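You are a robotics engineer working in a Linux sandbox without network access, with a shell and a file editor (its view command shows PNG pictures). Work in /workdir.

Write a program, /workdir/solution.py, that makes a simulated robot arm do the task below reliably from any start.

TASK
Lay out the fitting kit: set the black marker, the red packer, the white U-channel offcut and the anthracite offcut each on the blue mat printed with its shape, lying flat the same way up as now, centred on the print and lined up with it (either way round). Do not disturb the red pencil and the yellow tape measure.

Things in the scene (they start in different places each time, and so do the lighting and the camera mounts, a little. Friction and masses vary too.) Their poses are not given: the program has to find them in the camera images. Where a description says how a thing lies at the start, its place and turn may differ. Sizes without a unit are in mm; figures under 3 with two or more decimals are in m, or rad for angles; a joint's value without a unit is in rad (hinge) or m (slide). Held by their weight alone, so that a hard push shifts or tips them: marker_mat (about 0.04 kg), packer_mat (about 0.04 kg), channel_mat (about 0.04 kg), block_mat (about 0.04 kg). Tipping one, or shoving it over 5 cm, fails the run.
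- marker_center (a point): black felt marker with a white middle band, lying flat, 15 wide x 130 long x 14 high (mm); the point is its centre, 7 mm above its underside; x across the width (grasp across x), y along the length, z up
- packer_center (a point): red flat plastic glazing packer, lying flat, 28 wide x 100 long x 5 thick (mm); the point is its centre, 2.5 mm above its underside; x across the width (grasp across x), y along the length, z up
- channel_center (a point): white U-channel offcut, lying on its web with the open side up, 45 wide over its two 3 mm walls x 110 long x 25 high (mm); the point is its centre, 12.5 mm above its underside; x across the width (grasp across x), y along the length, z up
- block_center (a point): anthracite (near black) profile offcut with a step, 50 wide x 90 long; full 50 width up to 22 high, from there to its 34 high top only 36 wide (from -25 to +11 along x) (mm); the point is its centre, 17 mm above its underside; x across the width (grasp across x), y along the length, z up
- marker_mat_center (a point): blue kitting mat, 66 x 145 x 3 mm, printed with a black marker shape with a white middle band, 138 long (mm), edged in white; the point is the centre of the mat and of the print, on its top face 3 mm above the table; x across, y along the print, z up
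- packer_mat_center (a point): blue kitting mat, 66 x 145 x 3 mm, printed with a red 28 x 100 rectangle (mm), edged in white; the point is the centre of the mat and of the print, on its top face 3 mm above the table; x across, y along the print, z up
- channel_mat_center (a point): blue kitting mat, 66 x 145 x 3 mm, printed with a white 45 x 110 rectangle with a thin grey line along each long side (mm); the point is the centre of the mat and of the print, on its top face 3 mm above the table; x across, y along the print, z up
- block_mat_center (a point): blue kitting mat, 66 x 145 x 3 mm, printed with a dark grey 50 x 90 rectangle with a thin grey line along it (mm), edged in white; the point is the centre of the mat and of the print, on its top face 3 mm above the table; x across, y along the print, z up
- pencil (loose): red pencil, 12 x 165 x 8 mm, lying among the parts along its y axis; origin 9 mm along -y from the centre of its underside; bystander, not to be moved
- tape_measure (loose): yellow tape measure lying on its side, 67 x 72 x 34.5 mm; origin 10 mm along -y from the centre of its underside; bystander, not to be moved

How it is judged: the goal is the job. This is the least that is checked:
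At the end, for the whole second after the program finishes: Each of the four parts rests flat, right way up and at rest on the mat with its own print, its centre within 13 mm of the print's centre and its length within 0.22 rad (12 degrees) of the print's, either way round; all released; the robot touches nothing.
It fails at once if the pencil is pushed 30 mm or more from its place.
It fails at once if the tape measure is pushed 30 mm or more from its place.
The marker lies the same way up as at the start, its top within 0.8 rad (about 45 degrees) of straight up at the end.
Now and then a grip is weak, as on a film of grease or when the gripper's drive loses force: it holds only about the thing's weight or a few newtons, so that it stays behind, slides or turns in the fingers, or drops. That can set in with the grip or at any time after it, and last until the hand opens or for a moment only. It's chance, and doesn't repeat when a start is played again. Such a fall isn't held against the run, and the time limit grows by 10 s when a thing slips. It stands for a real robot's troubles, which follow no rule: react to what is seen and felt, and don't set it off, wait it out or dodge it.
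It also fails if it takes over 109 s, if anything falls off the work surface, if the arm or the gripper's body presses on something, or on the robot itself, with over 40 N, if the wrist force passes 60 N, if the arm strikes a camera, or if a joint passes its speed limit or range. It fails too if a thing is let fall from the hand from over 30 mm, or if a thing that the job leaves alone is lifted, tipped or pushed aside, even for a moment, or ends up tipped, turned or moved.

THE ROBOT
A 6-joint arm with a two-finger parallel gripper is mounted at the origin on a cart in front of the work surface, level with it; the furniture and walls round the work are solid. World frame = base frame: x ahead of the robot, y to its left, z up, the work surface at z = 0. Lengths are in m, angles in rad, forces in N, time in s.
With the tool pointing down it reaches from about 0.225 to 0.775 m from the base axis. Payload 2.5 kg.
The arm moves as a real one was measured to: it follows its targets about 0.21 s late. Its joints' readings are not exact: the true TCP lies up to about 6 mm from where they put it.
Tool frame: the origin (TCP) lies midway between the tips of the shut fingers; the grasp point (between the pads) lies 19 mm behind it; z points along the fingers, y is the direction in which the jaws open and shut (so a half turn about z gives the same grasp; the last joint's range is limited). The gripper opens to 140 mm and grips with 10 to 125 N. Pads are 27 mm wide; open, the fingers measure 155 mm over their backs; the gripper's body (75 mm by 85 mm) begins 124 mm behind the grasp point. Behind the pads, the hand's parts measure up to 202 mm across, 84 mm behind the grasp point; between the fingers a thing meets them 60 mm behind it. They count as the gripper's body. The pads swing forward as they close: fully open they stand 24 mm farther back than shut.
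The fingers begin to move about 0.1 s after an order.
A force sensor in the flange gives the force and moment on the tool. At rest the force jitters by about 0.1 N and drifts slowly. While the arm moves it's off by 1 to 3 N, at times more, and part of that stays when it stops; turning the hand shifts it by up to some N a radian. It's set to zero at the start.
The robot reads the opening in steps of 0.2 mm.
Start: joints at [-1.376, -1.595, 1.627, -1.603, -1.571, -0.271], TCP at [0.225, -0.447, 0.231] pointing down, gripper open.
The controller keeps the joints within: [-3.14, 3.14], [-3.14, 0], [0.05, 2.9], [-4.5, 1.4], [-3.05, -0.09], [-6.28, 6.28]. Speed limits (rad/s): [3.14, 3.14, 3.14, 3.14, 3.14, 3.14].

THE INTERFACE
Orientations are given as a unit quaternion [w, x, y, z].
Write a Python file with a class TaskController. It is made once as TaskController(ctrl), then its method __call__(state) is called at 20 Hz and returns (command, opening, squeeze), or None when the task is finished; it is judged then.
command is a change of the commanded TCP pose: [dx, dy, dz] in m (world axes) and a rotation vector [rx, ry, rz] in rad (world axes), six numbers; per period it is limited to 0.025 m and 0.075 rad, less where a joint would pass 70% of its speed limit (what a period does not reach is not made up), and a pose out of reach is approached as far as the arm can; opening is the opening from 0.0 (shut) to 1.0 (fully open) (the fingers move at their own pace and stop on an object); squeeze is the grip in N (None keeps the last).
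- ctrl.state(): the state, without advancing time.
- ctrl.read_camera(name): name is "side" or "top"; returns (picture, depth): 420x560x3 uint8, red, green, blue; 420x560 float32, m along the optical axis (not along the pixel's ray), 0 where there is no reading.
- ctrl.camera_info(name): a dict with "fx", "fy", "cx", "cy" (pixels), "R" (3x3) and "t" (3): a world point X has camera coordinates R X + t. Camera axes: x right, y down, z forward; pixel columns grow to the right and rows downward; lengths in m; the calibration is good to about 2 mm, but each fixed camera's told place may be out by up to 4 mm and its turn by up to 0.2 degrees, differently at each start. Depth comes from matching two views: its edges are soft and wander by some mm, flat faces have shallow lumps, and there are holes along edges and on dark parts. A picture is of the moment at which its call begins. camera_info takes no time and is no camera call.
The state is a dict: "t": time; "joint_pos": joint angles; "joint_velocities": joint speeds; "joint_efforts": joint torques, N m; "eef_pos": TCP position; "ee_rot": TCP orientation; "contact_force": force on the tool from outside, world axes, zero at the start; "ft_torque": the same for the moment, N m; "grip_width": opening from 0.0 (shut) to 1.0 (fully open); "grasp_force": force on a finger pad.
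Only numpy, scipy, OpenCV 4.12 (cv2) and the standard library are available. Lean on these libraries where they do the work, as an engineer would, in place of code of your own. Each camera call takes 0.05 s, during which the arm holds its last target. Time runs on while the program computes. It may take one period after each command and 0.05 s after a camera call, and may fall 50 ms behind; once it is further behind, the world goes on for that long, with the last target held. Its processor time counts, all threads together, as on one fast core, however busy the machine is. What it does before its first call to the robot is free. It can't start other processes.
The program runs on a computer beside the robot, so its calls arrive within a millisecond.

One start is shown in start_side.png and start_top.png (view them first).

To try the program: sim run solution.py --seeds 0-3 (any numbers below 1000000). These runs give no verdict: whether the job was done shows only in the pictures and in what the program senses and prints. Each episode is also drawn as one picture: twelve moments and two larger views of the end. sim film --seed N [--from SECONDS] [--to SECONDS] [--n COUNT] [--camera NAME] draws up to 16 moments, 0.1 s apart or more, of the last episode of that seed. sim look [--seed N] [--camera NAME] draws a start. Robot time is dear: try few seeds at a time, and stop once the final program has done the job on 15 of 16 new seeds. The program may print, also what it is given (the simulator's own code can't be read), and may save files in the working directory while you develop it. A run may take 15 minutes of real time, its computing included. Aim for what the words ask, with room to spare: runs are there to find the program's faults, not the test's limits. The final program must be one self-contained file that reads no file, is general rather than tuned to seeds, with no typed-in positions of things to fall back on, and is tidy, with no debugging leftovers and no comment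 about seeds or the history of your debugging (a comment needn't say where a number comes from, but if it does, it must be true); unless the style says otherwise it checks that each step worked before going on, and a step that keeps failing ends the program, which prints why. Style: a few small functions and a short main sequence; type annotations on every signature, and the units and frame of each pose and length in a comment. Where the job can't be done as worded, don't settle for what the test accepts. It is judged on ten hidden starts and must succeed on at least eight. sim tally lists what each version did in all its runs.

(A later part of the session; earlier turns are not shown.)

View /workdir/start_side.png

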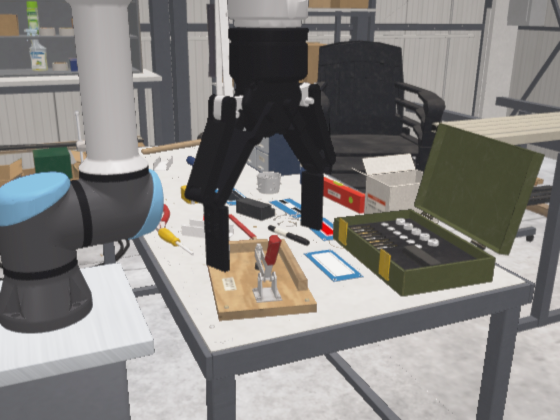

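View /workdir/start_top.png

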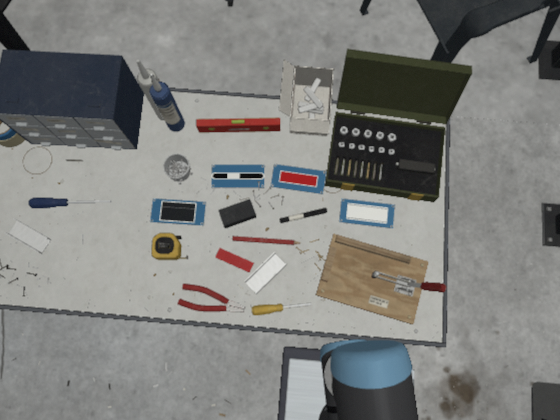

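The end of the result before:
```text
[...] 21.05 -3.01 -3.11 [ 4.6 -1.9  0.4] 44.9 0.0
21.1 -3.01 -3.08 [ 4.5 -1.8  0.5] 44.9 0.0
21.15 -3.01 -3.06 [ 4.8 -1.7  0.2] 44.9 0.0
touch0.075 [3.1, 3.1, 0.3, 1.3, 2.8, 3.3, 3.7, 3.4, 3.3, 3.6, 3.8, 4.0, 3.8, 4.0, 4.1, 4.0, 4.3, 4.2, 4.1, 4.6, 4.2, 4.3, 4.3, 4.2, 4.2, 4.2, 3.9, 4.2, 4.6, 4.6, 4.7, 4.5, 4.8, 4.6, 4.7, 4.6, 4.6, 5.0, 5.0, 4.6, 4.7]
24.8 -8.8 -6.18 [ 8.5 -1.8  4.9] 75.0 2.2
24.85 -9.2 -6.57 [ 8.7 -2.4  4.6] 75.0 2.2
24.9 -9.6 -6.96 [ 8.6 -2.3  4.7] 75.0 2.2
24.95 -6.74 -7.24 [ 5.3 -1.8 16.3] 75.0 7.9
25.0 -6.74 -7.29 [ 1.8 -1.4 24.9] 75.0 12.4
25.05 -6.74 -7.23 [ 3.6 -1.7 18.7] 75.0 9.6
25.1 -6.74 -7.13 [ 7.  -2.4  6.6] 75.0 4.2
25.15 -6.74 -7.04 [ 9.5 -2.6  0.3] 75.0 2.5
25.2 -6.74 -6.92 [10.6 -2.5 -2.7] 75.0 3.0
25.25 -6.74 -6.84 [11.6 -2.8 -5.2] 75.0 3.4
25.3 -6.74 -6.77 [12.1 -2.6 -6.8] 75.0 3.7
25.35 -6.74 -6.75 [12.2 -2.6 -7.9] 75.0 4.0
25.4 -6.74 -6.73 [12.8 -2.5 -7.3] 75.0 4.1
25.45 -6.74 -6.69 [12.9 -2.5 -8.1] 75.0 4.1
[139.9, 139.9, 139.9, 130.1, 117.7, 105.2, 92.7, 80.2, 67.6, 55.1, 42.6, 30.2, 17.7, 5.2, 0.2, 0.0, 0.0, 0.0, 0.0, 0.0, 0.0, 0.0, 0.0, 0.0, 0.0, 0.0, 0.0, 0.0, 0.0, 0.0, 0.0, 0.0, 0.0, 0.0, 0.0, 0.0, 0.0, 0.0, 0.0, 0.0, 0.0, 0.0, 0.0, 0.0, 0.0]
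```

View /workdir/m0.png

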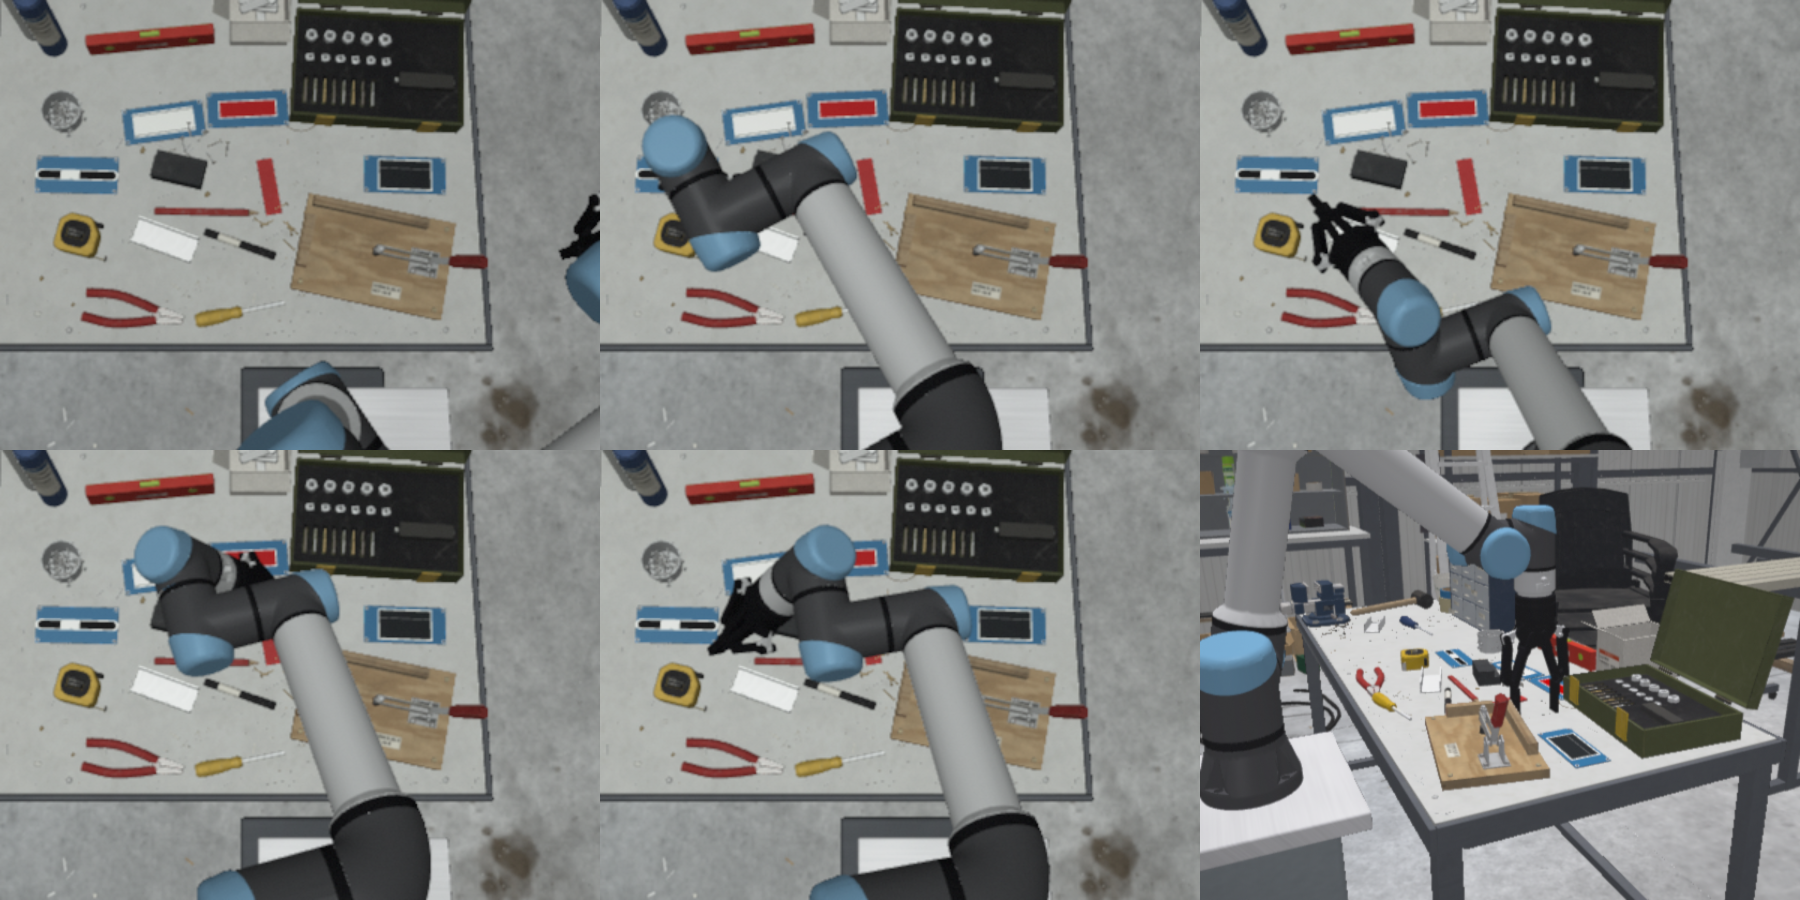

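```bash
cd /workdir; cat > solution.py <<'E'
"""Lay out the fitting kit: set each of four parts on the mat printed with its shape.

Box models of the parts and mats are fitted to the top camera's picture. The hand is
calibrated against that camera and the table. Then the parts are moved one at a time, with a
fresh look after each, and a part that is not on its print is picked up again.

Lengths are in m, angles in rad, forces in N and times in s. "World" is the base frame as the
top camera sees it; "arm" is the base frame as the joints report it, a few mm away.
"""
from collections.abc import Generator
from dataclasses import dataclass
from itertools import product
from typing import Any, NamedTuple

import cv2
import numpy as np
from scipy import ndimage, optimize
from scipy.spatial.transform import Rotation

Array = np.ndarray
Pose = np.ndarray  # [x (m), y (m), yaw of the length (rad)] of a thing's centre, world
Steps = Generator[Array, None, Any]  # yields one TCP command per period

# A colour is its shares of blue, red, dark and white; the bare table has none of them.
BLUE, RED, DARK, WHITE, GREY = np.eye(5, 4, dtype=np.float32)


class Failure(Exception):
    """A step that cannot be done; the message says why."""


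class Box(NamedTuple):
    colour: Array
    corners: Array  # 8 x 3, m, thing's frame: x along, y across, z up from its underside


def box(colour: Array, length: float, width: float, bottom: float, top: float,
        x: float = 0.0, y: float = 0.0) -> Box:
    """A box centred on (x, y); m, thing's frame."""
    spans = (x - length / 2, x + length / 2), (y - width / 2, y + width / 2), (bottom, top)
    return Box(colour, np.array(list(product(*spans))))


def mat(*patches: tuple[Array, float, float, float]) -> list[Box]:
    """A mat printed with patches of (colour, length, width, centre x); m, mat's frame."""
    return [box(colour, length, width, MAT_TOP, MAT_TOP, x)
            for colour, length, width, x in ((BLUE, *MAT_SIZE, 0.0), *patches)]


@dataclass(frozen=True, eq=False)
class Part:
    name: str
    size: tuple[float, float]  # length and width, m
    height: float  # m
    tip_height: float  # of the gripping fingertips above the part's underside, m
    model: list[Box]  # in painting order
    mat_model: list[Box]


MAT_SIZE, MAT_TOP = (0.145, 0.066), 0.003  # m
PENCIL_TOP = 0.008  # m
PARTS = (
    Part("anthracite offcut", (0.090, 0.050), 0.034, 0.011,
         [box(DARK, 0.090, 0.050, 0, 0.022), box(DARK, 0.090, 0.046, 0.022, 0.034)],
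         mat((WHITE, 0.098, 0.058, 0), (DARK, 0.090, 0.050, 0))),
    Part("U-channel", (0.110, 0.045), 0.025, 0.011,
         [box(WHITE, 0.110, 0.045, 0, 0.003),
          *(box(GREY, 0.110, 0.003, 0, 0.025, y=y) for y in (-0.021, 0.021)),
          *(box(WHITE, 0.110, 0.003, 0.025, 0.025, y=y) for y in (-0.021, 0.021))],
         mat((WHITE, 0.110, 0.045, 0))),
    Part("packer", (0.100, 0.028), 0.005, 0.0007,
         [box(RED, 0.100, 0.028, 0, 0.005)],
         mat((WHITE, 0.108, 0.036, 0), (RED, 0.100, 0.028, 0))),
    Part("marker", (0.130, 0.015), 0.014, 0.0015,
         [box(DARK, 0.130, 0.014, 0.004, 0.010), box(WHITE, 0.036, 0.014, 0.004, 0.010, 0.020)],
         mat((WHITE, 0.145, 0.022, 0), (DARK, 0.138, 0.014, 0), (WHITE, 0.034, 0.014, 0.012))),
)

PAD_WIDTH, FINGER_THICKNESS, STROKE = 0.027, 0.0075, 0.140  # m
SHUT_FINGERS = box(DARK, PAD_WIDTH, 2 * FINGER_THICKNESS, -0.06, 0)  # m, tool frame
SQUEEZE = 30.0  # N
TOUCH_FORCE = 3.0  # N
PERIOD = 0.05  # s
TRAVEL_SPEED, CARRY_SPEED, TOUCH_SPEED = 0.48, 0.25, 0.006  # m/s
ACCELERATION, TURN_SPEED = 2.0, 1.2  # m/s^2, rad/s
TRAVEL_Z = 0.17  # height of the empty hand's TCP between places, m, world
PARK = np.array([0.40, -0.25, -np.pi / 2])  # Pose of the hand that leaves the view free
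CARRY_CLEARANCE = 0.025  # of a carried part over the things on its way, m
MAX_OFFSET, MAX_TURN = 0.006, 0.08  # of a part that counts as on its print, m and rad
MAX_TRIES = 4

CELL = 0.002  # of the maps, m
GRID = np.stack(np.meshgrid(np.arange(0.20, 0.82, CELL), np.arange(-0.26, 0.74, CELL),
                            indexing="ij"), -1)  # [x, y] of each map cell, m, world


# ---------------------------------------------------------------- geometry

def wrap(angle: float) -> float:
    """The smallest turn (rad) equal to this one when either way round will do."""
    return (angle + np.pi / 2) % np.pi - np.pi / 2


def axes(pose: Pose) -> Array:
    """Rows: the unit vectors along and across a pose, world."""
    c, s = np.cos(pose[2]), np.sin(pose[2])
    return np.array([[c, s], [-s, c]])


def shifted(pose: Pose, along: float) -> Pose:
    """The pose moved `along` (m) its own length."""
    return pose + np.append(along * axes(pose)[0], 0)


def footprint(pose: Pose, size: tuple[float, float], margin: float = 0.0) -> Array:
    """Mask of the map cells within `margin` (m) of a length x width (m) rectangle."""
    local = np.abs((GRID - pose[:2]) @ axes(pose).T) - margin
    return (local[..., 0] <= size[0] / 2) & (local[..., 1] <= size[1] / 2)


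def hand_rotation(yaw: float, tilt: float = 0.0) -> Rotation:
    """Tool pointing down, its x axis at `yaw`, the fingers swung `tilt` that way; rad, world."""
    return Rotation.from_euler("ZYX", [yaw, -tilt, np.pi])


def tip_setback(opening: float) -> float:
    """How far (m) the fingertips, swinging on 0.1 m links, stand behind the TCP at an opening (m)."""
    return 0.1 - np.sqrt(0.1 ** 2 - (opening / 2 - 0.0055) ** 2)


# ---------------------------------------------------------------- vision

class Camera:
    """The top camera. Its pictures are mapped onto GRID, in the plane of the table."""

    def __init__(self, ctrl: Any) -> None:
        info = ctrl.camera_info("top")
        lens = np.array([[info["fx"], 0, info["cx"]], [0, info["fy"], info["cy"]], [0, 0, 1]])
        self.ctrl = ctrl
        self.projection = lens @ info["R"]  # world direction to pixel
        self.eye = -info["R"].T @ info["t"]  # m, world
        pixels = (np.dstack([GRID, np.zeros(GRID.shape[:2])]) - self.eye) @ self.projection.T
        self.pixels = (pixels[..., :2] / pixels[..., 2:]).astype(np.float32)
        self.table_rgb = table_rgb(self.rgb())

    def rgb(self) -> Array:
        """Map of a new picture's red, green and blue."""
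        picture = self.ctrl.read_camera("top")[0].astype(np.float32)
        return cv2.remap(picture, self.pixels, None, cv2.INTER_LINEAR) + 1

    def colours(self) -> Array:
        """Map of a new picture's colours, judged against the table's."""
        r, g, b = cv2.split(self.rgb() / self.table_rgb)
        blue = np.interp((b - r) / (b + r + 0.3), (0.07, 0.17), (0, 1))
        red = np.interp((r - g) / (r + g + 0.3), (0.12, 0.28), (0, 1))
        dark = np.interp(np.maximum(r, b), (0.5, 0.8), (1, 0)) * (1 - blue) * (1 - red)
        white = np.interp(np.minimum(r, g), (1.04, 1.14), (0, 1))
        return np.dstack([blue, red, dark, white]).astype(np.float32)

    def heights(self) -> Array:
        """Map of the height (m, world) of whatever stands out of the depth noise."""
        depth = cv2.medianBlur(self.ctrl.read_camera("top")[1], 5)
        v, u = np.nonzero(depth)
        rays = np.c_[u, v, np.ones(len(u))] @ np.linalg.inv(self.projection).T
        points = self.eye + rays * depth[v, u, None]  # m, world
        cells = np.rint((points[:, :2] - GRID[0, 0]) / CELL).astype(int)
        mapped = ((cells >= 0) & (cells < GRID.shape[:2])).all(axis=1)
        z = points[mapped, 2]
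        heights = np.zeros(GRID.shape[:2])
        np.maximum.at(heights, tuple(cells[mapped].T), z - np.median(z[np.abs(z) < 0.012]))
        heights = ndimage.grey_closing(heights, 3)
        return np.where(heights > 0.010, heights, 0)

    def onto_table(self, points: Array) -> Array:
        """Where on the table ([x, y]) points ([x, y, z]) appear; m, world."""
        rays = points - self.eye
        return self.eye[:2] - rays[..., :2] * self.eye[2] / rays[..., 2:]

    def cover(self, corners: Array, cells: Array) -> Array:
        """The share of each cell ([x, y]) hidden by a convex body's corners; m, world."""
        outline = self.onto_table(corners)
        outline = outline[cv2.convexHull(outline.astype(np.float32), returnPoints=False).ravel()]
        normals = (np.roll(outline, -1, axis=0) - outline)[:, ::-1] * [1, -1]
        normals /= np.linalg.norm(normals, axis=1, keepdims=True)
        outside = np.max([cells @ n - p @ n for p, n in zip(outline, normals)], axis=0)
        return np.clip(0.5 - outside / (2 * CELL), 0, 1)[..., None].astype(np.float32)

    def paint(self, model: list[Box], pose: Pose, cells: Array, colours: Array) -> Array:
        """The colours of cells ([x, y], m, world) once the model lies over them."""
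        for colour, corners in model:
            placed = np.c_[corners[:, :2] @ axes(pose) + pose[:2], corners[:, 2]]
            colours = colours + self.cover(placed, cells) * (colour - colours)
        return colours


def table_rgb(rgb: Array) -> Array:
    """Map of how the bare table looks in this light: a smooth fit to the commonest colour."""
    x, y = GRID[..., 0], GRID[..., 1]
    terms = np.dstack([np.ones_like(x), x, y, x * x, x * y, y * y])
    samples, sample_terms = rgb[::4, ::4], terms[::4, ::4]
    expected = np.median(samples, axis=(0, 1))
    for tolerance in (0.15, 0.08, 0.05):
        bare = (np.abs(samples / expected - 1) < tolerance).all(axis=-1)
        weights = np.linalg.lstsq(sample_terms[bare], samples[bare], rcond=None)[0]
        expected = sample_terms @ weights
    return (terms @ weights).astype(np.float32)


def search(camera: Camera, model: list[Box], seen: Array) -> tuple[float, Pose]:
    """The rough pose at which the model, ringed by bare table, best matches, after its mismatch."""
    seen, grid = seen[::2, ::2].copy(), GRID[::2, ::2]
    half = 22  # cells from a template's centre to its edge
    row, column = np.array(grid.shape[:2]) // 2
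    cells = grid[row - half:row + half + 1, column - half:column + half + 1]
    energy = (seen ** 2).sum(axis=-1)
    matches = []
    for yaw in np.linspace(0, 2 * np.pi, 48, endpoint=False):
        template = camera.paint(model, np.append(grid[row, column], yaw), cells, GREY)
        ringed = ndimage.binary_dilation(template.any(axis=-1), iterations=2).astype(np.float32)
        excess = (cv2.matchTemplate(energy, ringed, cv2.TM_CCORR)
                  - 2 * cv2.matchTemplate(seen, template, cv2.TM_CCORR))
        least, _, (j, i), _ = cv2.minMaxLoc(excess)
        matches.append((1 + least / (template ** 2).sum(), np.append(grid[i + half, j + half], yaw)))
    return min(matches, key=lambda match: match[0])


def refine(camera: Camera, model: list[Box], guess: Pose, seen: Array,
           backdrop: Array) -> tuple[float, Pose]:
    """The best pose near `guess`, after how much of the picture it explains beyond the backdrop."""
    near = footprint(guess, MAT_SIZE, 0.02)
    cells, seen, backdrop = GRID[near], seen[near], backdrop[near]
    fit = optimize.least_squares(
        lambda step: (camera.paint(model, guess + step - 1, cells, backdrop) - seen).ravel(),
        np.ones(3), x_scale=[1, 1, 25], diff_step=[3e-4, 3e-4, 8e-3], xtol=3e-5, max_nfev=25)
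    return ((backdrop - seen) ** 2).sum() - 2 * fit.cost, guess + fit.x - 1


def find(camera: Camera, model: list[Box], seen: Array, name: str) -> Pose:
    """The pose of a thing that lies on the bare table."""
    mismatch, guess = search(camera, model, seen)
    if mismatch > 0.7:
        raise Failure(f"the {name} is not to be seen")
    return refine(camera, model, guess, seen, np.zeros_like(seen))[1]


class Scene:
    """Where the parts and mats are, and what else is on the table."""

    def __init__(self, camera: Camera) -> None:
        seen = camera.colours()
        self.camera = camera
        self.mats = {p: find(camera, p.mat_model, seen, f"{p.name}'s mat") for p in PARTS}
        on_mats = np.any([footprint(pose, MAT_SIZE, CELL) for pose in self.mats.values()], axis=0)
        off_mats = seen * ~on_mats[..., None]
        self.poses = {p: find(camera, p.model, off_mats, p.name) for p in PARTS}
        self.backdrop = seen  # colours without the parts
        self.clutter = camera.heights()  # heights without the parts, m, world
        for part, pose in self.poses.items():
            painted = camera.paint(part.model, pose, GRID, GREY).any(axis=-1)
            self.backdrop[ndimage.binary_dilation(painted | footprint(pose, part.size))] = GREY
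            self.clutter[footprint(pose, part.size, 0.012)] = 0
        pencil = ndimage.binary_opening(self.backdrop @ RED > 0.3)
        self.clutter = np.where(on_mats, MAT_TOP, np.maximum(self.clutter, PENCIL_TOP * pencil))

    def update(self, moved: Part) -> None:
        """Look again for every part, both where it should be and wherever the picture changed."""
        seen = self.camera.colours()
        for part in sorted(PARTS, key=lambda p: p is not moved):
            backdrop = self.backdrop.copy()
            for other, pose in self.poses.items():
                if other is not part:
                    near = footprint(pose, other.size, 0.02)
                    backdrop[near] = self.camera.paint(other.model, pose, GRID[near], backdrop[near])
            guesses = [self.poses[part], self.poses[part] + [0, 0, np.pi]]
            if part is moved:
                guesses.append(search(self.camera, part.model, np.maximum(seen - backdrop, 0))[1])
            fits = [refine(self.camera, part.model, guess, seen, backdrop) for guess in guesses]
            self.poses[part] = max(fits, key=lambda fit: fit[0])[1]

    def heights(self, without: Part | None = None) -> Array:
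        """Map of the height (m, world) of everything but one part."""
        return self.clutter + sum(part.height * footprint(pose, part.size)
                                  for part, pose in self.poses.items() if part is not without)

    def error(self, part: Part) -> tuple[float, float]:
        """How far the part is off its print: m and rad."""
        difference = self.poses[part] - self.mats[part]
        return np.linalg.norm(difference[:2]), abs(wrap(difference[2]))
E
cat > t1.py <<'E'
import pickle,glob,cv2,numpy as np,time,sys
cv2.setNumThreads(1)
import solution as S
class C:
    def __init__(s,d): s.d=d;s.k=0
    def camera_info(s,n): return s.d[n+'_info']
    def read_camera(s,n): s.k+=1; return s.d[n][s.k%len(s.d[n])]
ims=[]
for f in sorted(glob.glob('data/*.pkl'))[int(sys.argv[1]):][:12]:
    d=pickle.load(open(f,'rb'));t=time.process_time();cam=S.Camera(C(d));sc=S.Scene(cam);t=time.process_time()-t
    seen=cam.colours();n=cam.rgb()/cam.table_rgb
    print(round(t,2),[round(float(S.search(cam,m,seen)[0]),2) for p in S.PARTS for m in (p.model,p.mat_model)],[np.median(n[S.footprint(sc.poses[p],p.size,-.004)],0).round(2).tolist() for p in S.PARTS[:0]],*[np.median(n[S.footprint(sc.poses[p],p.size,-.004)],0).round(2) for p in S.PARTS])
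    im=np.clip(128+seen@np.array([[127,-50,-128],[-128,-128,127],[-128]*3,[127]*3]),0,255).astype('u1')
    im[...,1]=np.where(sc.clutter>.005,np.minimum(im[...,1].astype(int)+60,255),im[...,1])
    im=cv2.resize(im,None,fx=2,fy=2)
    for p in S.PARTS:
        for pose,size in ((sc.poses[p],p.size),(sc.mats[p],S.MAT_SIZE)):
            c=(np.array([[1,1],[1,-1],[-1,-1],[-1,1]])*size/2)@S.axes(pose)+pose[:2]
            cv2.polylines(im,[np.rint(((c-S.GRID[0,0])/.001+.5)[:,::-1]).astype('i4')],True,(0,255,255))
    ims.append(cv2.resize(im[::-1,::-1],None,fx=.66,fy=.66,interpolation=cv2.INTER_AREA))
cv2.imwrite('m0.png',np.vstack([np.hstack(ims[j:j+3]) for j in range(0,12,3)]))
E
OMP_NUM_THREADS=1 python3 t1.py 0
```

View /workdir/m0.png

```text
1.96 [0.02, 0.17, 0.1, 0.17, 0.09, 0.22, 0.4, 0.22] [] [0.29 0.3  0.31] [1.33 1.32 1.35] [0.88 0.32 0.32] [0.23 0.23 0.23]
1.95 [0.03, 0.16, 0.1, 0.22, 0.09, 0.18, 0.29, 0.19] [] [0.28 0.28 0.29] [1.19 1.19 1.21] [0.86 0.3  0.31] [0.22 0.22 0.23]
1.88 [0.02, 0.22, 0.18, 0.2, 0.05, 0.14, 0.42, 0.24] [] [0.28 0.28 0.29] [1.2  1.21 1.26] [0.86 0.3  0.31] [0.2  0.2  0.21]
1.95 [0.05, 0.17, 0.14, 0.17, 0.09, 0.21, 0.39, 0.28] [] [0.3  0.3  0.31] [1.32 1.3  1.31] [0.9  0.32 0.32] [0.21 0.21 0.22]
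1.92 [0.06, 0.22, 0.07, 0.08, 0.07, 0.19, 0.28, 0.22] [] [0.27 0.27 0.28] [1.19 1.19 1.21] [0.85 0.3  0.3 ] [0.21 0.2  0.21]
2.04 [0.02, 0.2, 0.25, 0.11, 0.09, 0.19, 0.24, 0.21] [] [0.27 0.27 0.28] [1.19 1.19 1.21] [0.85 0.29 0.3 ] [0.22 0.22 0.23]
1.99 [0.05, 0.3, 0.13, 0.07, 0.13, 0.21, 0.29, 0.15] [] [0.38 0.38 0.39] [1.18 1.18 1.2 ] [0.87 0.41 0.41] [0.35 0.35 0.36]
2.17 [0.02, 0.2, 0.11, 0.17, 0.08, 0.12, 0.24, 0.24] [] [0.27 0.27 0.28] [1.19 1.19 1.21] [0.86 0.29 0.3 ] [0.21 0.21 0.22]
2.2 [0.06, 0.18, 0.16, 0.13, 0.07, 0.27, 0.35, 0.23] [] [0.27 0.28 0.29] [1.19 1.19 1.21] [0.86 0.3  0.3 ] [0.21 0.21 0.21]
1.94 [0.05, 0.19, 0.1, 0.05, 0.07, 0.14, 0.28, 0.25] [] [0.27 0.27 0.28] [1.19 1.19 1.21] [0.86 0.3  0.3 ] [0.22 0.22 0.23]
1.88 [0.07, 0.28, 0.23, 0.21, 0.08, 0.15, 0.36, 0.21] [] [0.28 0.28 0.29] [1.19 1.19 1.21] [0.85 0.3  0.3 ] [0.2  0.2  0.21]
2.05 [0.04, 0.23, 0.13, 0.22, 0.1, 0.16, 0.38, 0.18] [] [0.35 0.35 0.36] [1.2  1.2  1.21] [0.88 0.4  0.39] [0.34 0.34 0.34]
```

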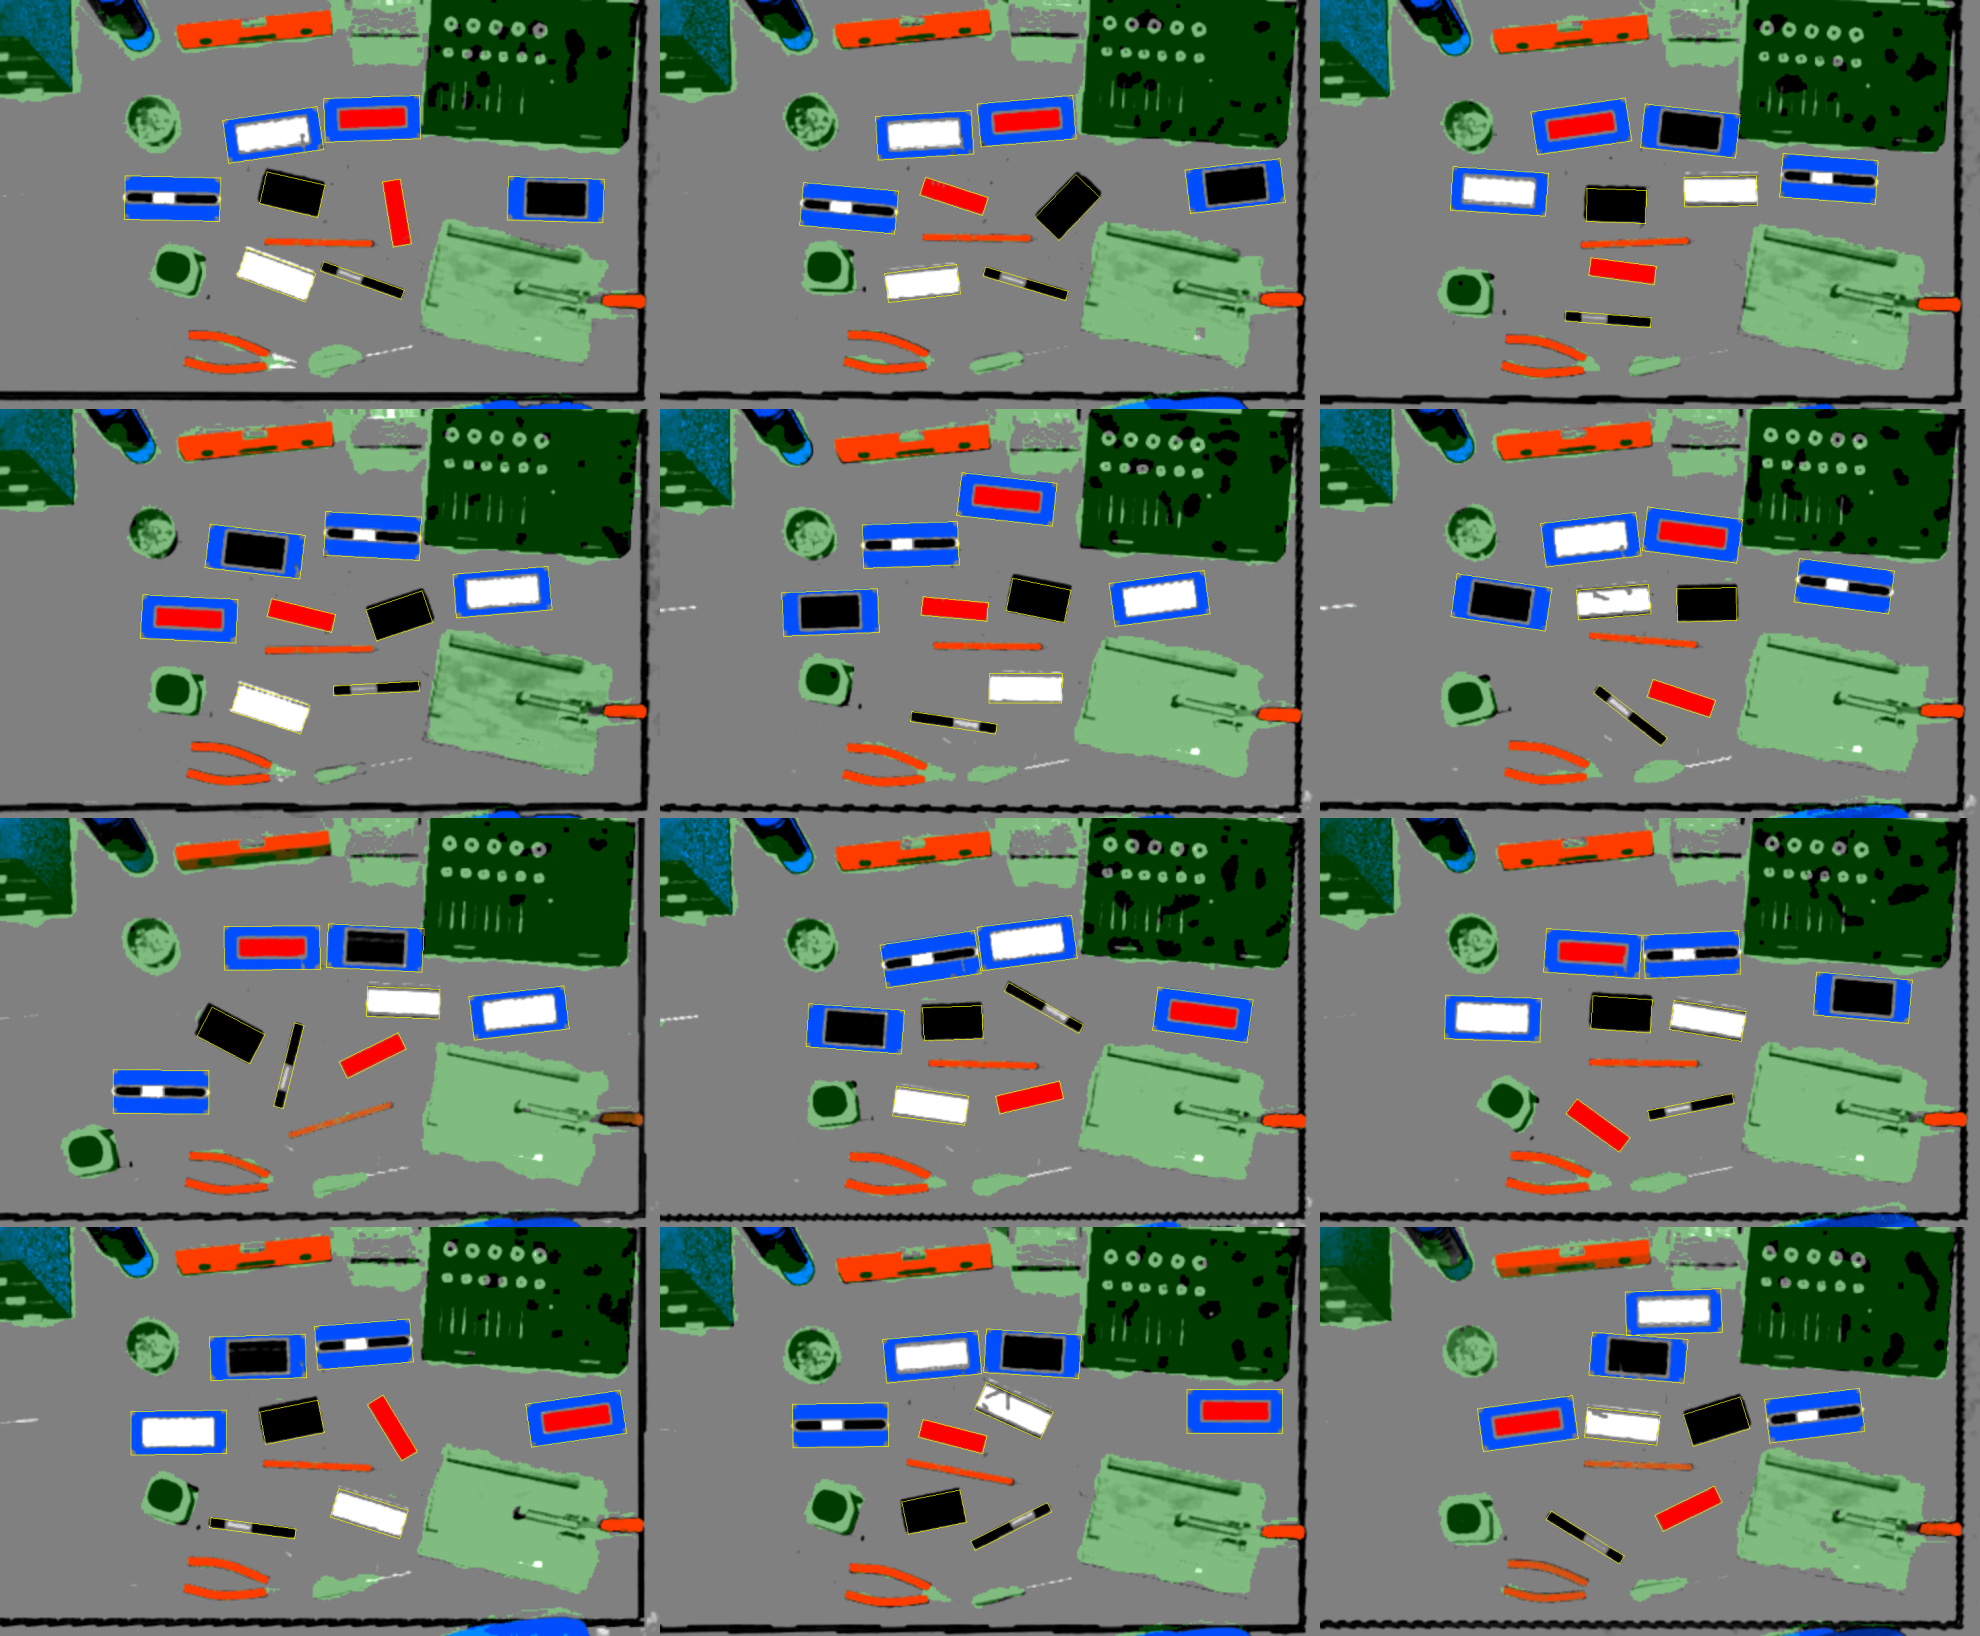

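```bash
cd /workdir; python3 - <<'E'
s=open('solution.py').read()
s=s.replace("mat((WHITE, 0.098","mat((GREY, 0.098").replace("mat((WHITE, 0.108","mat((GREY, 0.108").replace("mat((WHITE, 0.145","mat((GREY, 0.145")
s=s.replace("""[box(DARK, 0.130, 0.014, 0.004, 0.010), box(WHITE, 0.036, 0.014, 0.004, 0.010, 0.020)],""","""[box(DARK, 0.130, 0.014, 0.004, 0.010),
          box(WHITE / 2, 0.038, 0.016, 0.004, 0.010, x=0.020)],""")
s=s.replace("the bare table has none of them.","the bare table has none of them,\n# and neither have the prints' white edges, which are too thin to look white.")
s=s.replace("""        pencil = ndimage.binary_opening(self.backdrop @ RED > 0.3)
        self.clutter = np.where(on_mats, MAT_TOP, np.maximum(self.clutter, PENCIL_TOP * pencil))
""","""        slim = (self.backdrop @ RED > 0.3) | (self.backdrop @ DARK > 0.7)  # lost in depth noise
        self.clutter = np.where(on_mats, MAT_TOP, np.maximum(self.clutter, PENCIL_TOP * slim))
""")
s+='''

# ---------------------------------------------------------------- arm

class Arm:
    """Motion steps. Positions are the TCP's, in m, world, unless they are marked "arm"."""

    def __init__(self, state: dict[str, Any]) -> None:
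        self.state = state
        self.target = np.array(state["eef_pos"])  # commanded position, m, arm
        self.rotation = Rotation.from_quat(np.roll(state["ee_rot"], -1))  # commanded, world
        self.offset = np.zeros(3)  # world minus arm, m
        self.opening = 0.0  # commanded, m

    @property
    def position(self) -> Array:
        """Commanded position; m, world."""
        return self.target + self.offset

    def step(self, position: Array, rotation: Rotation) -> Array:
        """The command that sets the target to this position (m) and rotation; world."""
        command = np.r_[position - self.position, (rotation * self.rotation.inv()).as_rotvec()]
        self.target, self.rotation = position - self.offset, rotation
        return command

    def wait(self, seconds: float) -> Steps:
        for _ in range(round(seconds / PERIOD)):
            yield np.zeros(6)

    def move(self, goal: Array, rotation: Rotation, speed: float = TRAVEL_SPEED) -> Steps:
        """Ease along a straight line to `goal` (m, world) at up to `speed` (m/s)."""
        start, start_rotation = self.position, self.rotation
        turn = (rotation * start_rotation.inv()).as_rotvec()
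        distance = np.linalg.norm(goal - start)
        duration = max(1.5 * distance / speed, 1.5 * np.linalg.norm(turn) / TURN_SPEED,
                       np.sqrt(6 * distance / ACCELERATION))
        for u in np.linspace(0, 1, int(duration / PERIOD) + 2)[1:]:
            share = u * u * (3 - 2 * u)
            yield self.step(start + share * (goal - start),
                            Rotation.from_rotvec(share * turn) * start_rotation)

    def move_z(self, z: float) -> Steps:
        """Go straight up or down to height `z` (m, world)."""
        yield from self.move(np.append(self.position[:2], z), self.rotation, CARRY_SPEED)

    def move_over(self, pose: Pose, z: float, speed: float = TRAVEL_SPEED) -> Steps:
        """Line up with a pose, by the shorter turn, at height `z` (m, world)."""
        yaw = self.rotation.as_euler("ZYX")[0]
        yield from self.move(np.append(pose[:2], z), hand_rotation(yaw + wrap(pose[2] - yaw)), speed)

    def settle(self) -> Steps:
        """Wait for the arm to reach its target, making up any motion the controller cut short."""
        for _ in range(3):
            for _ in range(16):
                if np.linalg.norm(self.state["eef_pos"] - self.target) < 0.0004:
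                    return
                yield from self.wait(PERIOD)
            goal, rotation = self.position, self.rotation
            self.target = np.array(self.state["eef_pos"])
            self.rotation = Rotation.from_quat(np.roll(self.state["ee_rot"], -1))
            yield from self.move(goal, rotation)
        raise Failure("the arm does not reach its target")

    def touch(self, z: float, doubt: float) -> Steps:
        """Feel for a contact expected within `doubt` of height `z`; returns its height (m, world)."""
        yield from self.move_z(z + doubt)
        yield from self.settle()
        free_force = self.state["contact_force"][2]
        while self.state["contact_force"][2] - free_force < TOUCH_FORCE:
            if self.position[2] < z - 0.025:
                raise Failure("no surface is felt under the hand")
            yield self.step(self.position - [0, 0, TOUCH_SPEED * PERIOD], self.rotation)
        contact = self.state["eef_pos"][2] + self.offset[2]
        for relief in (0.0012, 0.0002):  # m; the first cancels the motion still on its way
            yield self.step(np.append(self.position[:2], contact + relief), self.rotation)
        return contact

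    def set_opening(self, opening: float) -> Steps:
        """Bring the fingers gently to an opening (m) and give them time to get there."""
        for self.opening in np.linspace(self.state["grip_width"] * STROKE, opening, 7)[1:]:
            yield from self.wait(PERIOD)
        yield from self.wait(0.15)

    def holds(self, part: Part) -> bool:
        """Whether the fingers press firmly on something as wide as the part."""
        return (abs(self.state["grip_width"] * STROKE - part.size[1]) < 0.005
                and self.state["grasp_force"] > SQUEEZE / 3)


# ---------------------------------------------------------------- task steps

class Grasp(NamedTuple):
    room: float  # between the fingers and the nearest thing, m
    along: float  # from the part's centre along its length, m
    opening: float  # m
    floor: float  # height of what the part lies on, m, world


def plan_grasp(scene: Scene, part: Part) -> Grasp:
    """The grasp near the part's centre that leaves the fingers most room on both their sides."""
    pose, heights = scene.poses[part], scene.heights(without=part)
    floor = np.median(heights[footprint(pose, part.size)])
    free = CELL * (ndimage.distance_transform_edt(heights < floor + part.tip_height) - 0.5)
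    grasps = []
    for along, gap in product(np.linspace(-0.03, 0.03, 13), np.linspace(0.003, 0.009, 7)):
        opening = part.size[1] + 2 * gap
        across = opening / 2 + np.array([0, FINGER_THICKNESS])
        fingers = np.array(list(product(along + PAD_WIDTH * np.linspace(-0.5, 0.5, 7),
                                        np.r_[across, -across])))  # m, part's frame
        cells = (fingers @ axes(pose) + pose[:2] - GRID[0, 0]) / CELL
        room = min(gap, ndimage.map_coordinates(free, cells.T, order=1).min())
        grasps.append(Grasp(room, along, opening, floor))
    return max(grasps, key=lambda grasp: np.tanh(grasp.room / 0.004) - 15 * abs(grasp.along))


def calibrate(arm: Arm, scene: Scene) -> Steps:
    """Measure the arm's offset at a clear spot: show the camera the fingertips, touch the table."""
    camera = scene.camera
    middle = np.mean([*scene.poses.values(), *scene.mats.values()], axis=0)[:2]  # m, world
    free = CELL * ndimage.distance_transform_edt(scene.heights() == 0)
    merit = np.minimum(free, 0.05) - 0.1 * np.linalg.norm(GRID - middle, axis=-1)
    spot = GRID.reshape(-1, 2)[merit.argmax()]  # [x, y], m, world
    outward = np.append(spot, np.arctan2(spot[1], spot[0]))
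    shown = np.append(spot, 0) + (camera.eye - np.append(spot, 0)) * 0.06 / camera.eye[2]
    yield from arm.move_over(PARK, TRAVEL_Z)
    yield from arm.move(np.append(spot, TRAVEL_Z), hand_rotation(outward[2], 0.6))
    yield from arm.move(shown, arm.rotation)
    yield from arm.settle()
    near = footprint(outward, (0.05, 0.05))
    cells, dark = GRID[near], camera.colours()[near] @ DARK
    fingers = arm.rotation.apply(SHUT_FINGERS.corners) + shown  # m, world
    offset, misfit, *_ = optimize.brute(
        lambda xy: np.mean((camera.cover(fingers + np.append(xy, 0), cells).ravel() - dark) ** 2),
        [(-0.014, 0.014)] * 2, Ns=8, full_output=True)
    print("DBG calib", offset, misfit, spot)
    if misfit > 0.06:
        raise Failure("the fingertips are not seen where they should be")
    arm.offset[:2] = offset
    yield from arm.move(np.append(spot, shown[2]), hand_rotation(outward[2]))
    arm.offset[2] = -(yield from arm.touch(0.0, 0.007))
    print("DBG offset", arm.offset, arm.state["t"])


def pick(arm: Arm, scene: Scene, part: Part, grasp: Grasp) -> Steps:
    """Close the fingers on the part; for a thin one, first feel for what it lies on."""
    yield from arm.move_z(TRAVEL_Z)
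    arm.opening = grasp.opening
    yield from arm.move_over(shifted(scene.poses[part], grasp.along), TRAVEL_Z)
    floor, setback = grasp.floor, tip_setback(grasp.opening)  # m
    if part.tip_height < 0.005:
        floor = setback + (yield from arm.touch(floor - setback, 0.005))
    yield from arm.move_z(floor + part.tip_height - tip_setback(part.size[1]))
    yield from arm.settle()
    yield from arm.set_opening(part.size[1])
    arm.opening = 0.0
    yield from arm.wait(0.4)
    print("DBG pick", part.name, np.round(grasp, 4), round(floor, 4), round(arm.state["grip_width"] * 140, 1), round(arm.state["grasp_force"], 1), arm.state["t"])


def carry(arm: Arm, scene: Scene, part: Part, grasp: Grasp) -> Steps:
    """Lift the part clear of what lies on its way and bring it over its print."""
    start, goal = scene.poses[part], scene.mats[part].copy()
    goal[2] = start[2] + wrap(goal[2] - start[2])
    way = goal[:2] - start[:2]
    lane = footprint(np.append(start[:2] + way / 2, np.arctan2(way[1], way[0])),
                     (np.linalg.norm(way), 0), part.size[0] / 2 + 0.01)
    z = scene.heights(without=part)[lane].max() + CARRY_CLEARANCE + part.tip_height  # m, world
    yield from arm.move_z(z)
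    yield from arm.settle()
    if arm.holds(part):
        yield from arm.move_over(shifted(goal, grasp.along), z, CARRY_SPEED)
        yield from arm.settle()
        scene.poses[part] = goal
    print("DBG carried", round(z, 3), arm.holds(part), round(arm.state["grip_width"] * 140, 1), round(arm.state["grasp_force"], 1), arm.state["t"])


def set_down(arm: Arm, scene: Scene, part: Part) -> Steps:
    """Lower the part until it is felt to land, and let go."""
    width = arm.state["grip_width"] * STROKE  # m
    floor = np.median(scene.heights(without=part)[footprint(scene.poses[part], part.size)])
    z = yield from arm.touch(floor + part.tip_height - tip_setback(width), 0.004)
    print("DBG down", round(z - (floor + part.tip_height - tip_setback(width)), 4), arm.holds(part), arm.state["t"])
    yield from arm.set_opening(width + 0.010)


def lay_out_kit(ctrl: Any, arm: Arm) -> Steps:
    """The main sequence."""
    scene = Scene(Camera(ctrl))
    yield from calibrate(arm, scene)
    tries = dict.fromkeys(PARTS, 0)
    while grasps := {p: plan_grasp(scene, p) for p in PARTS if not scene.on_print(p)}:
        part, grasp = max(grasps.items(), key=lambda item: min(item[1].room, 0.005))
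        if grasp.room < 0.001:
            raise Failure(f"there is no room for the fingers beside the {part.name}")
        if tries[part] == MAX_TRIES:
            raise Failure(f"the {part.name} is not on its print after {MAX_TRIES} tries")
        tries[part] += 1
        yield from pick(arm, scene, part, grasp)
        if arm.holds(part):
            yield from carry(arm, scene, part, grasp)
        if arm.state["grip_width"] * STROKE > 0.003:
            yield from set_down(arm, scene, part)
        yield from arm.move_z(TRAVEL_Z)
        yield from arm.move_over(PARK, TRAVEL_Z)
        yield from arm.wait(0.1)
        scene.update(part)
        print("{}: {:.4f} m and {:.3f} rad off its print".format(part.name, *scene.error(part)))
    print("All four parts are on their prints.")


class TaskController:
    def __init__(self, ctrl: Any) -> None:
        cv2.setNumThreads(1)
        self.arm = Arm(ctrl.state())
        self.steps = lay_out_kit(ctrl, self.arm)

    def __call__(self, state: dict[str, Any]) -> tuple[Array, float, float] | None:
        self.arm.state = state
        try:
            command = next(self.steps, None)
        except Failure as failure:
            print(f"Stopped: {failure}.")
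            return None
        return None if command is None else (command, self.arm.opening / STROKE, SQUEEZE)
'''
s=s.replace('''abs(wrap(difference[2]))
''','''abs(wrap(difference[2]))

    def on_print(self, part: Part) -> bool:
        offset, turn = self.error(part)
        return offset < MAX_OFFSET and turn < MAX_TURN
''')
open('solution.py','w').write(s)
E
cat > logtail.py <<'E'


import pickle as _pk, time as _tm
_TC = TaskController
class _Ctrl:
    def __init__(s, c): s.c = c; s.pics = []
    def state(s): return s.c.state()
    def camera_info(s, n): return s.c.camera_info(n)
    def read_camera(s, n):
        r = s.c.read_camera(n); s.pics.append(r); return r
class TaskController:
    def __init__(s, ctrl): s.c = _Ctrl(ctrl); s.t = _TC(s.c); s.log = []
    def __call__(s, st):
        r = s.t(st); s.log.append((st, s.t.arm.target.copy(), s.t.arm.opening))
        if r is None:
            n = f'/workdir/logs/{_tm.time_ns()}.pkl'; print('log', n)
            _pk.dump(dict(log=s.log, top=s.c.pics, top_info=s.c.camera_info('top'), side=s.c.c.read_camera('side')), open(n, 'wb'))
        return r
E
mkdir -p logs; cat solution.py logtail.py > dev.py; sim run dev.py --seeds 2-3
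```

```text
seed 2: ran (8.46 s, 2.36 s of it while the program computed)
  peaks (forces smoothed over 0.04 s; joint_speed as a share of its limit): {'wrist_N': 1.54, 'joint_speed': 0.47}
  printed:
    DBG calib [ 0.00782259 -0.00169378] 0.19866809248924255 [0.538 0.196]
    Stopped: the fingertips are not seen where they should be.
    log /workdir/logs/1799214624246668379.pkl
seed 3: ran (8.41 s, 2.26 s of it while the program computed)
  peaks (forces smoothed over 0.04 s; joint_speed as a share of its limit): {'wrist_N': 1.54, 'joint_speed': 0.47}
  printed:
    DBG calib [ 0.00463916 -0.0055333 ] 0.13332383334636688 [0.55  0.218]
    Stopped: the fingertips are not seen where they should be.
    log /workdir/logs/1799214624432808022.pkl
seed 2 drawn, picture: /workdir/pics/film_15_2.png
seed 3 drawn, picture: /workdir/pics/film_15_3.png
2 run
```

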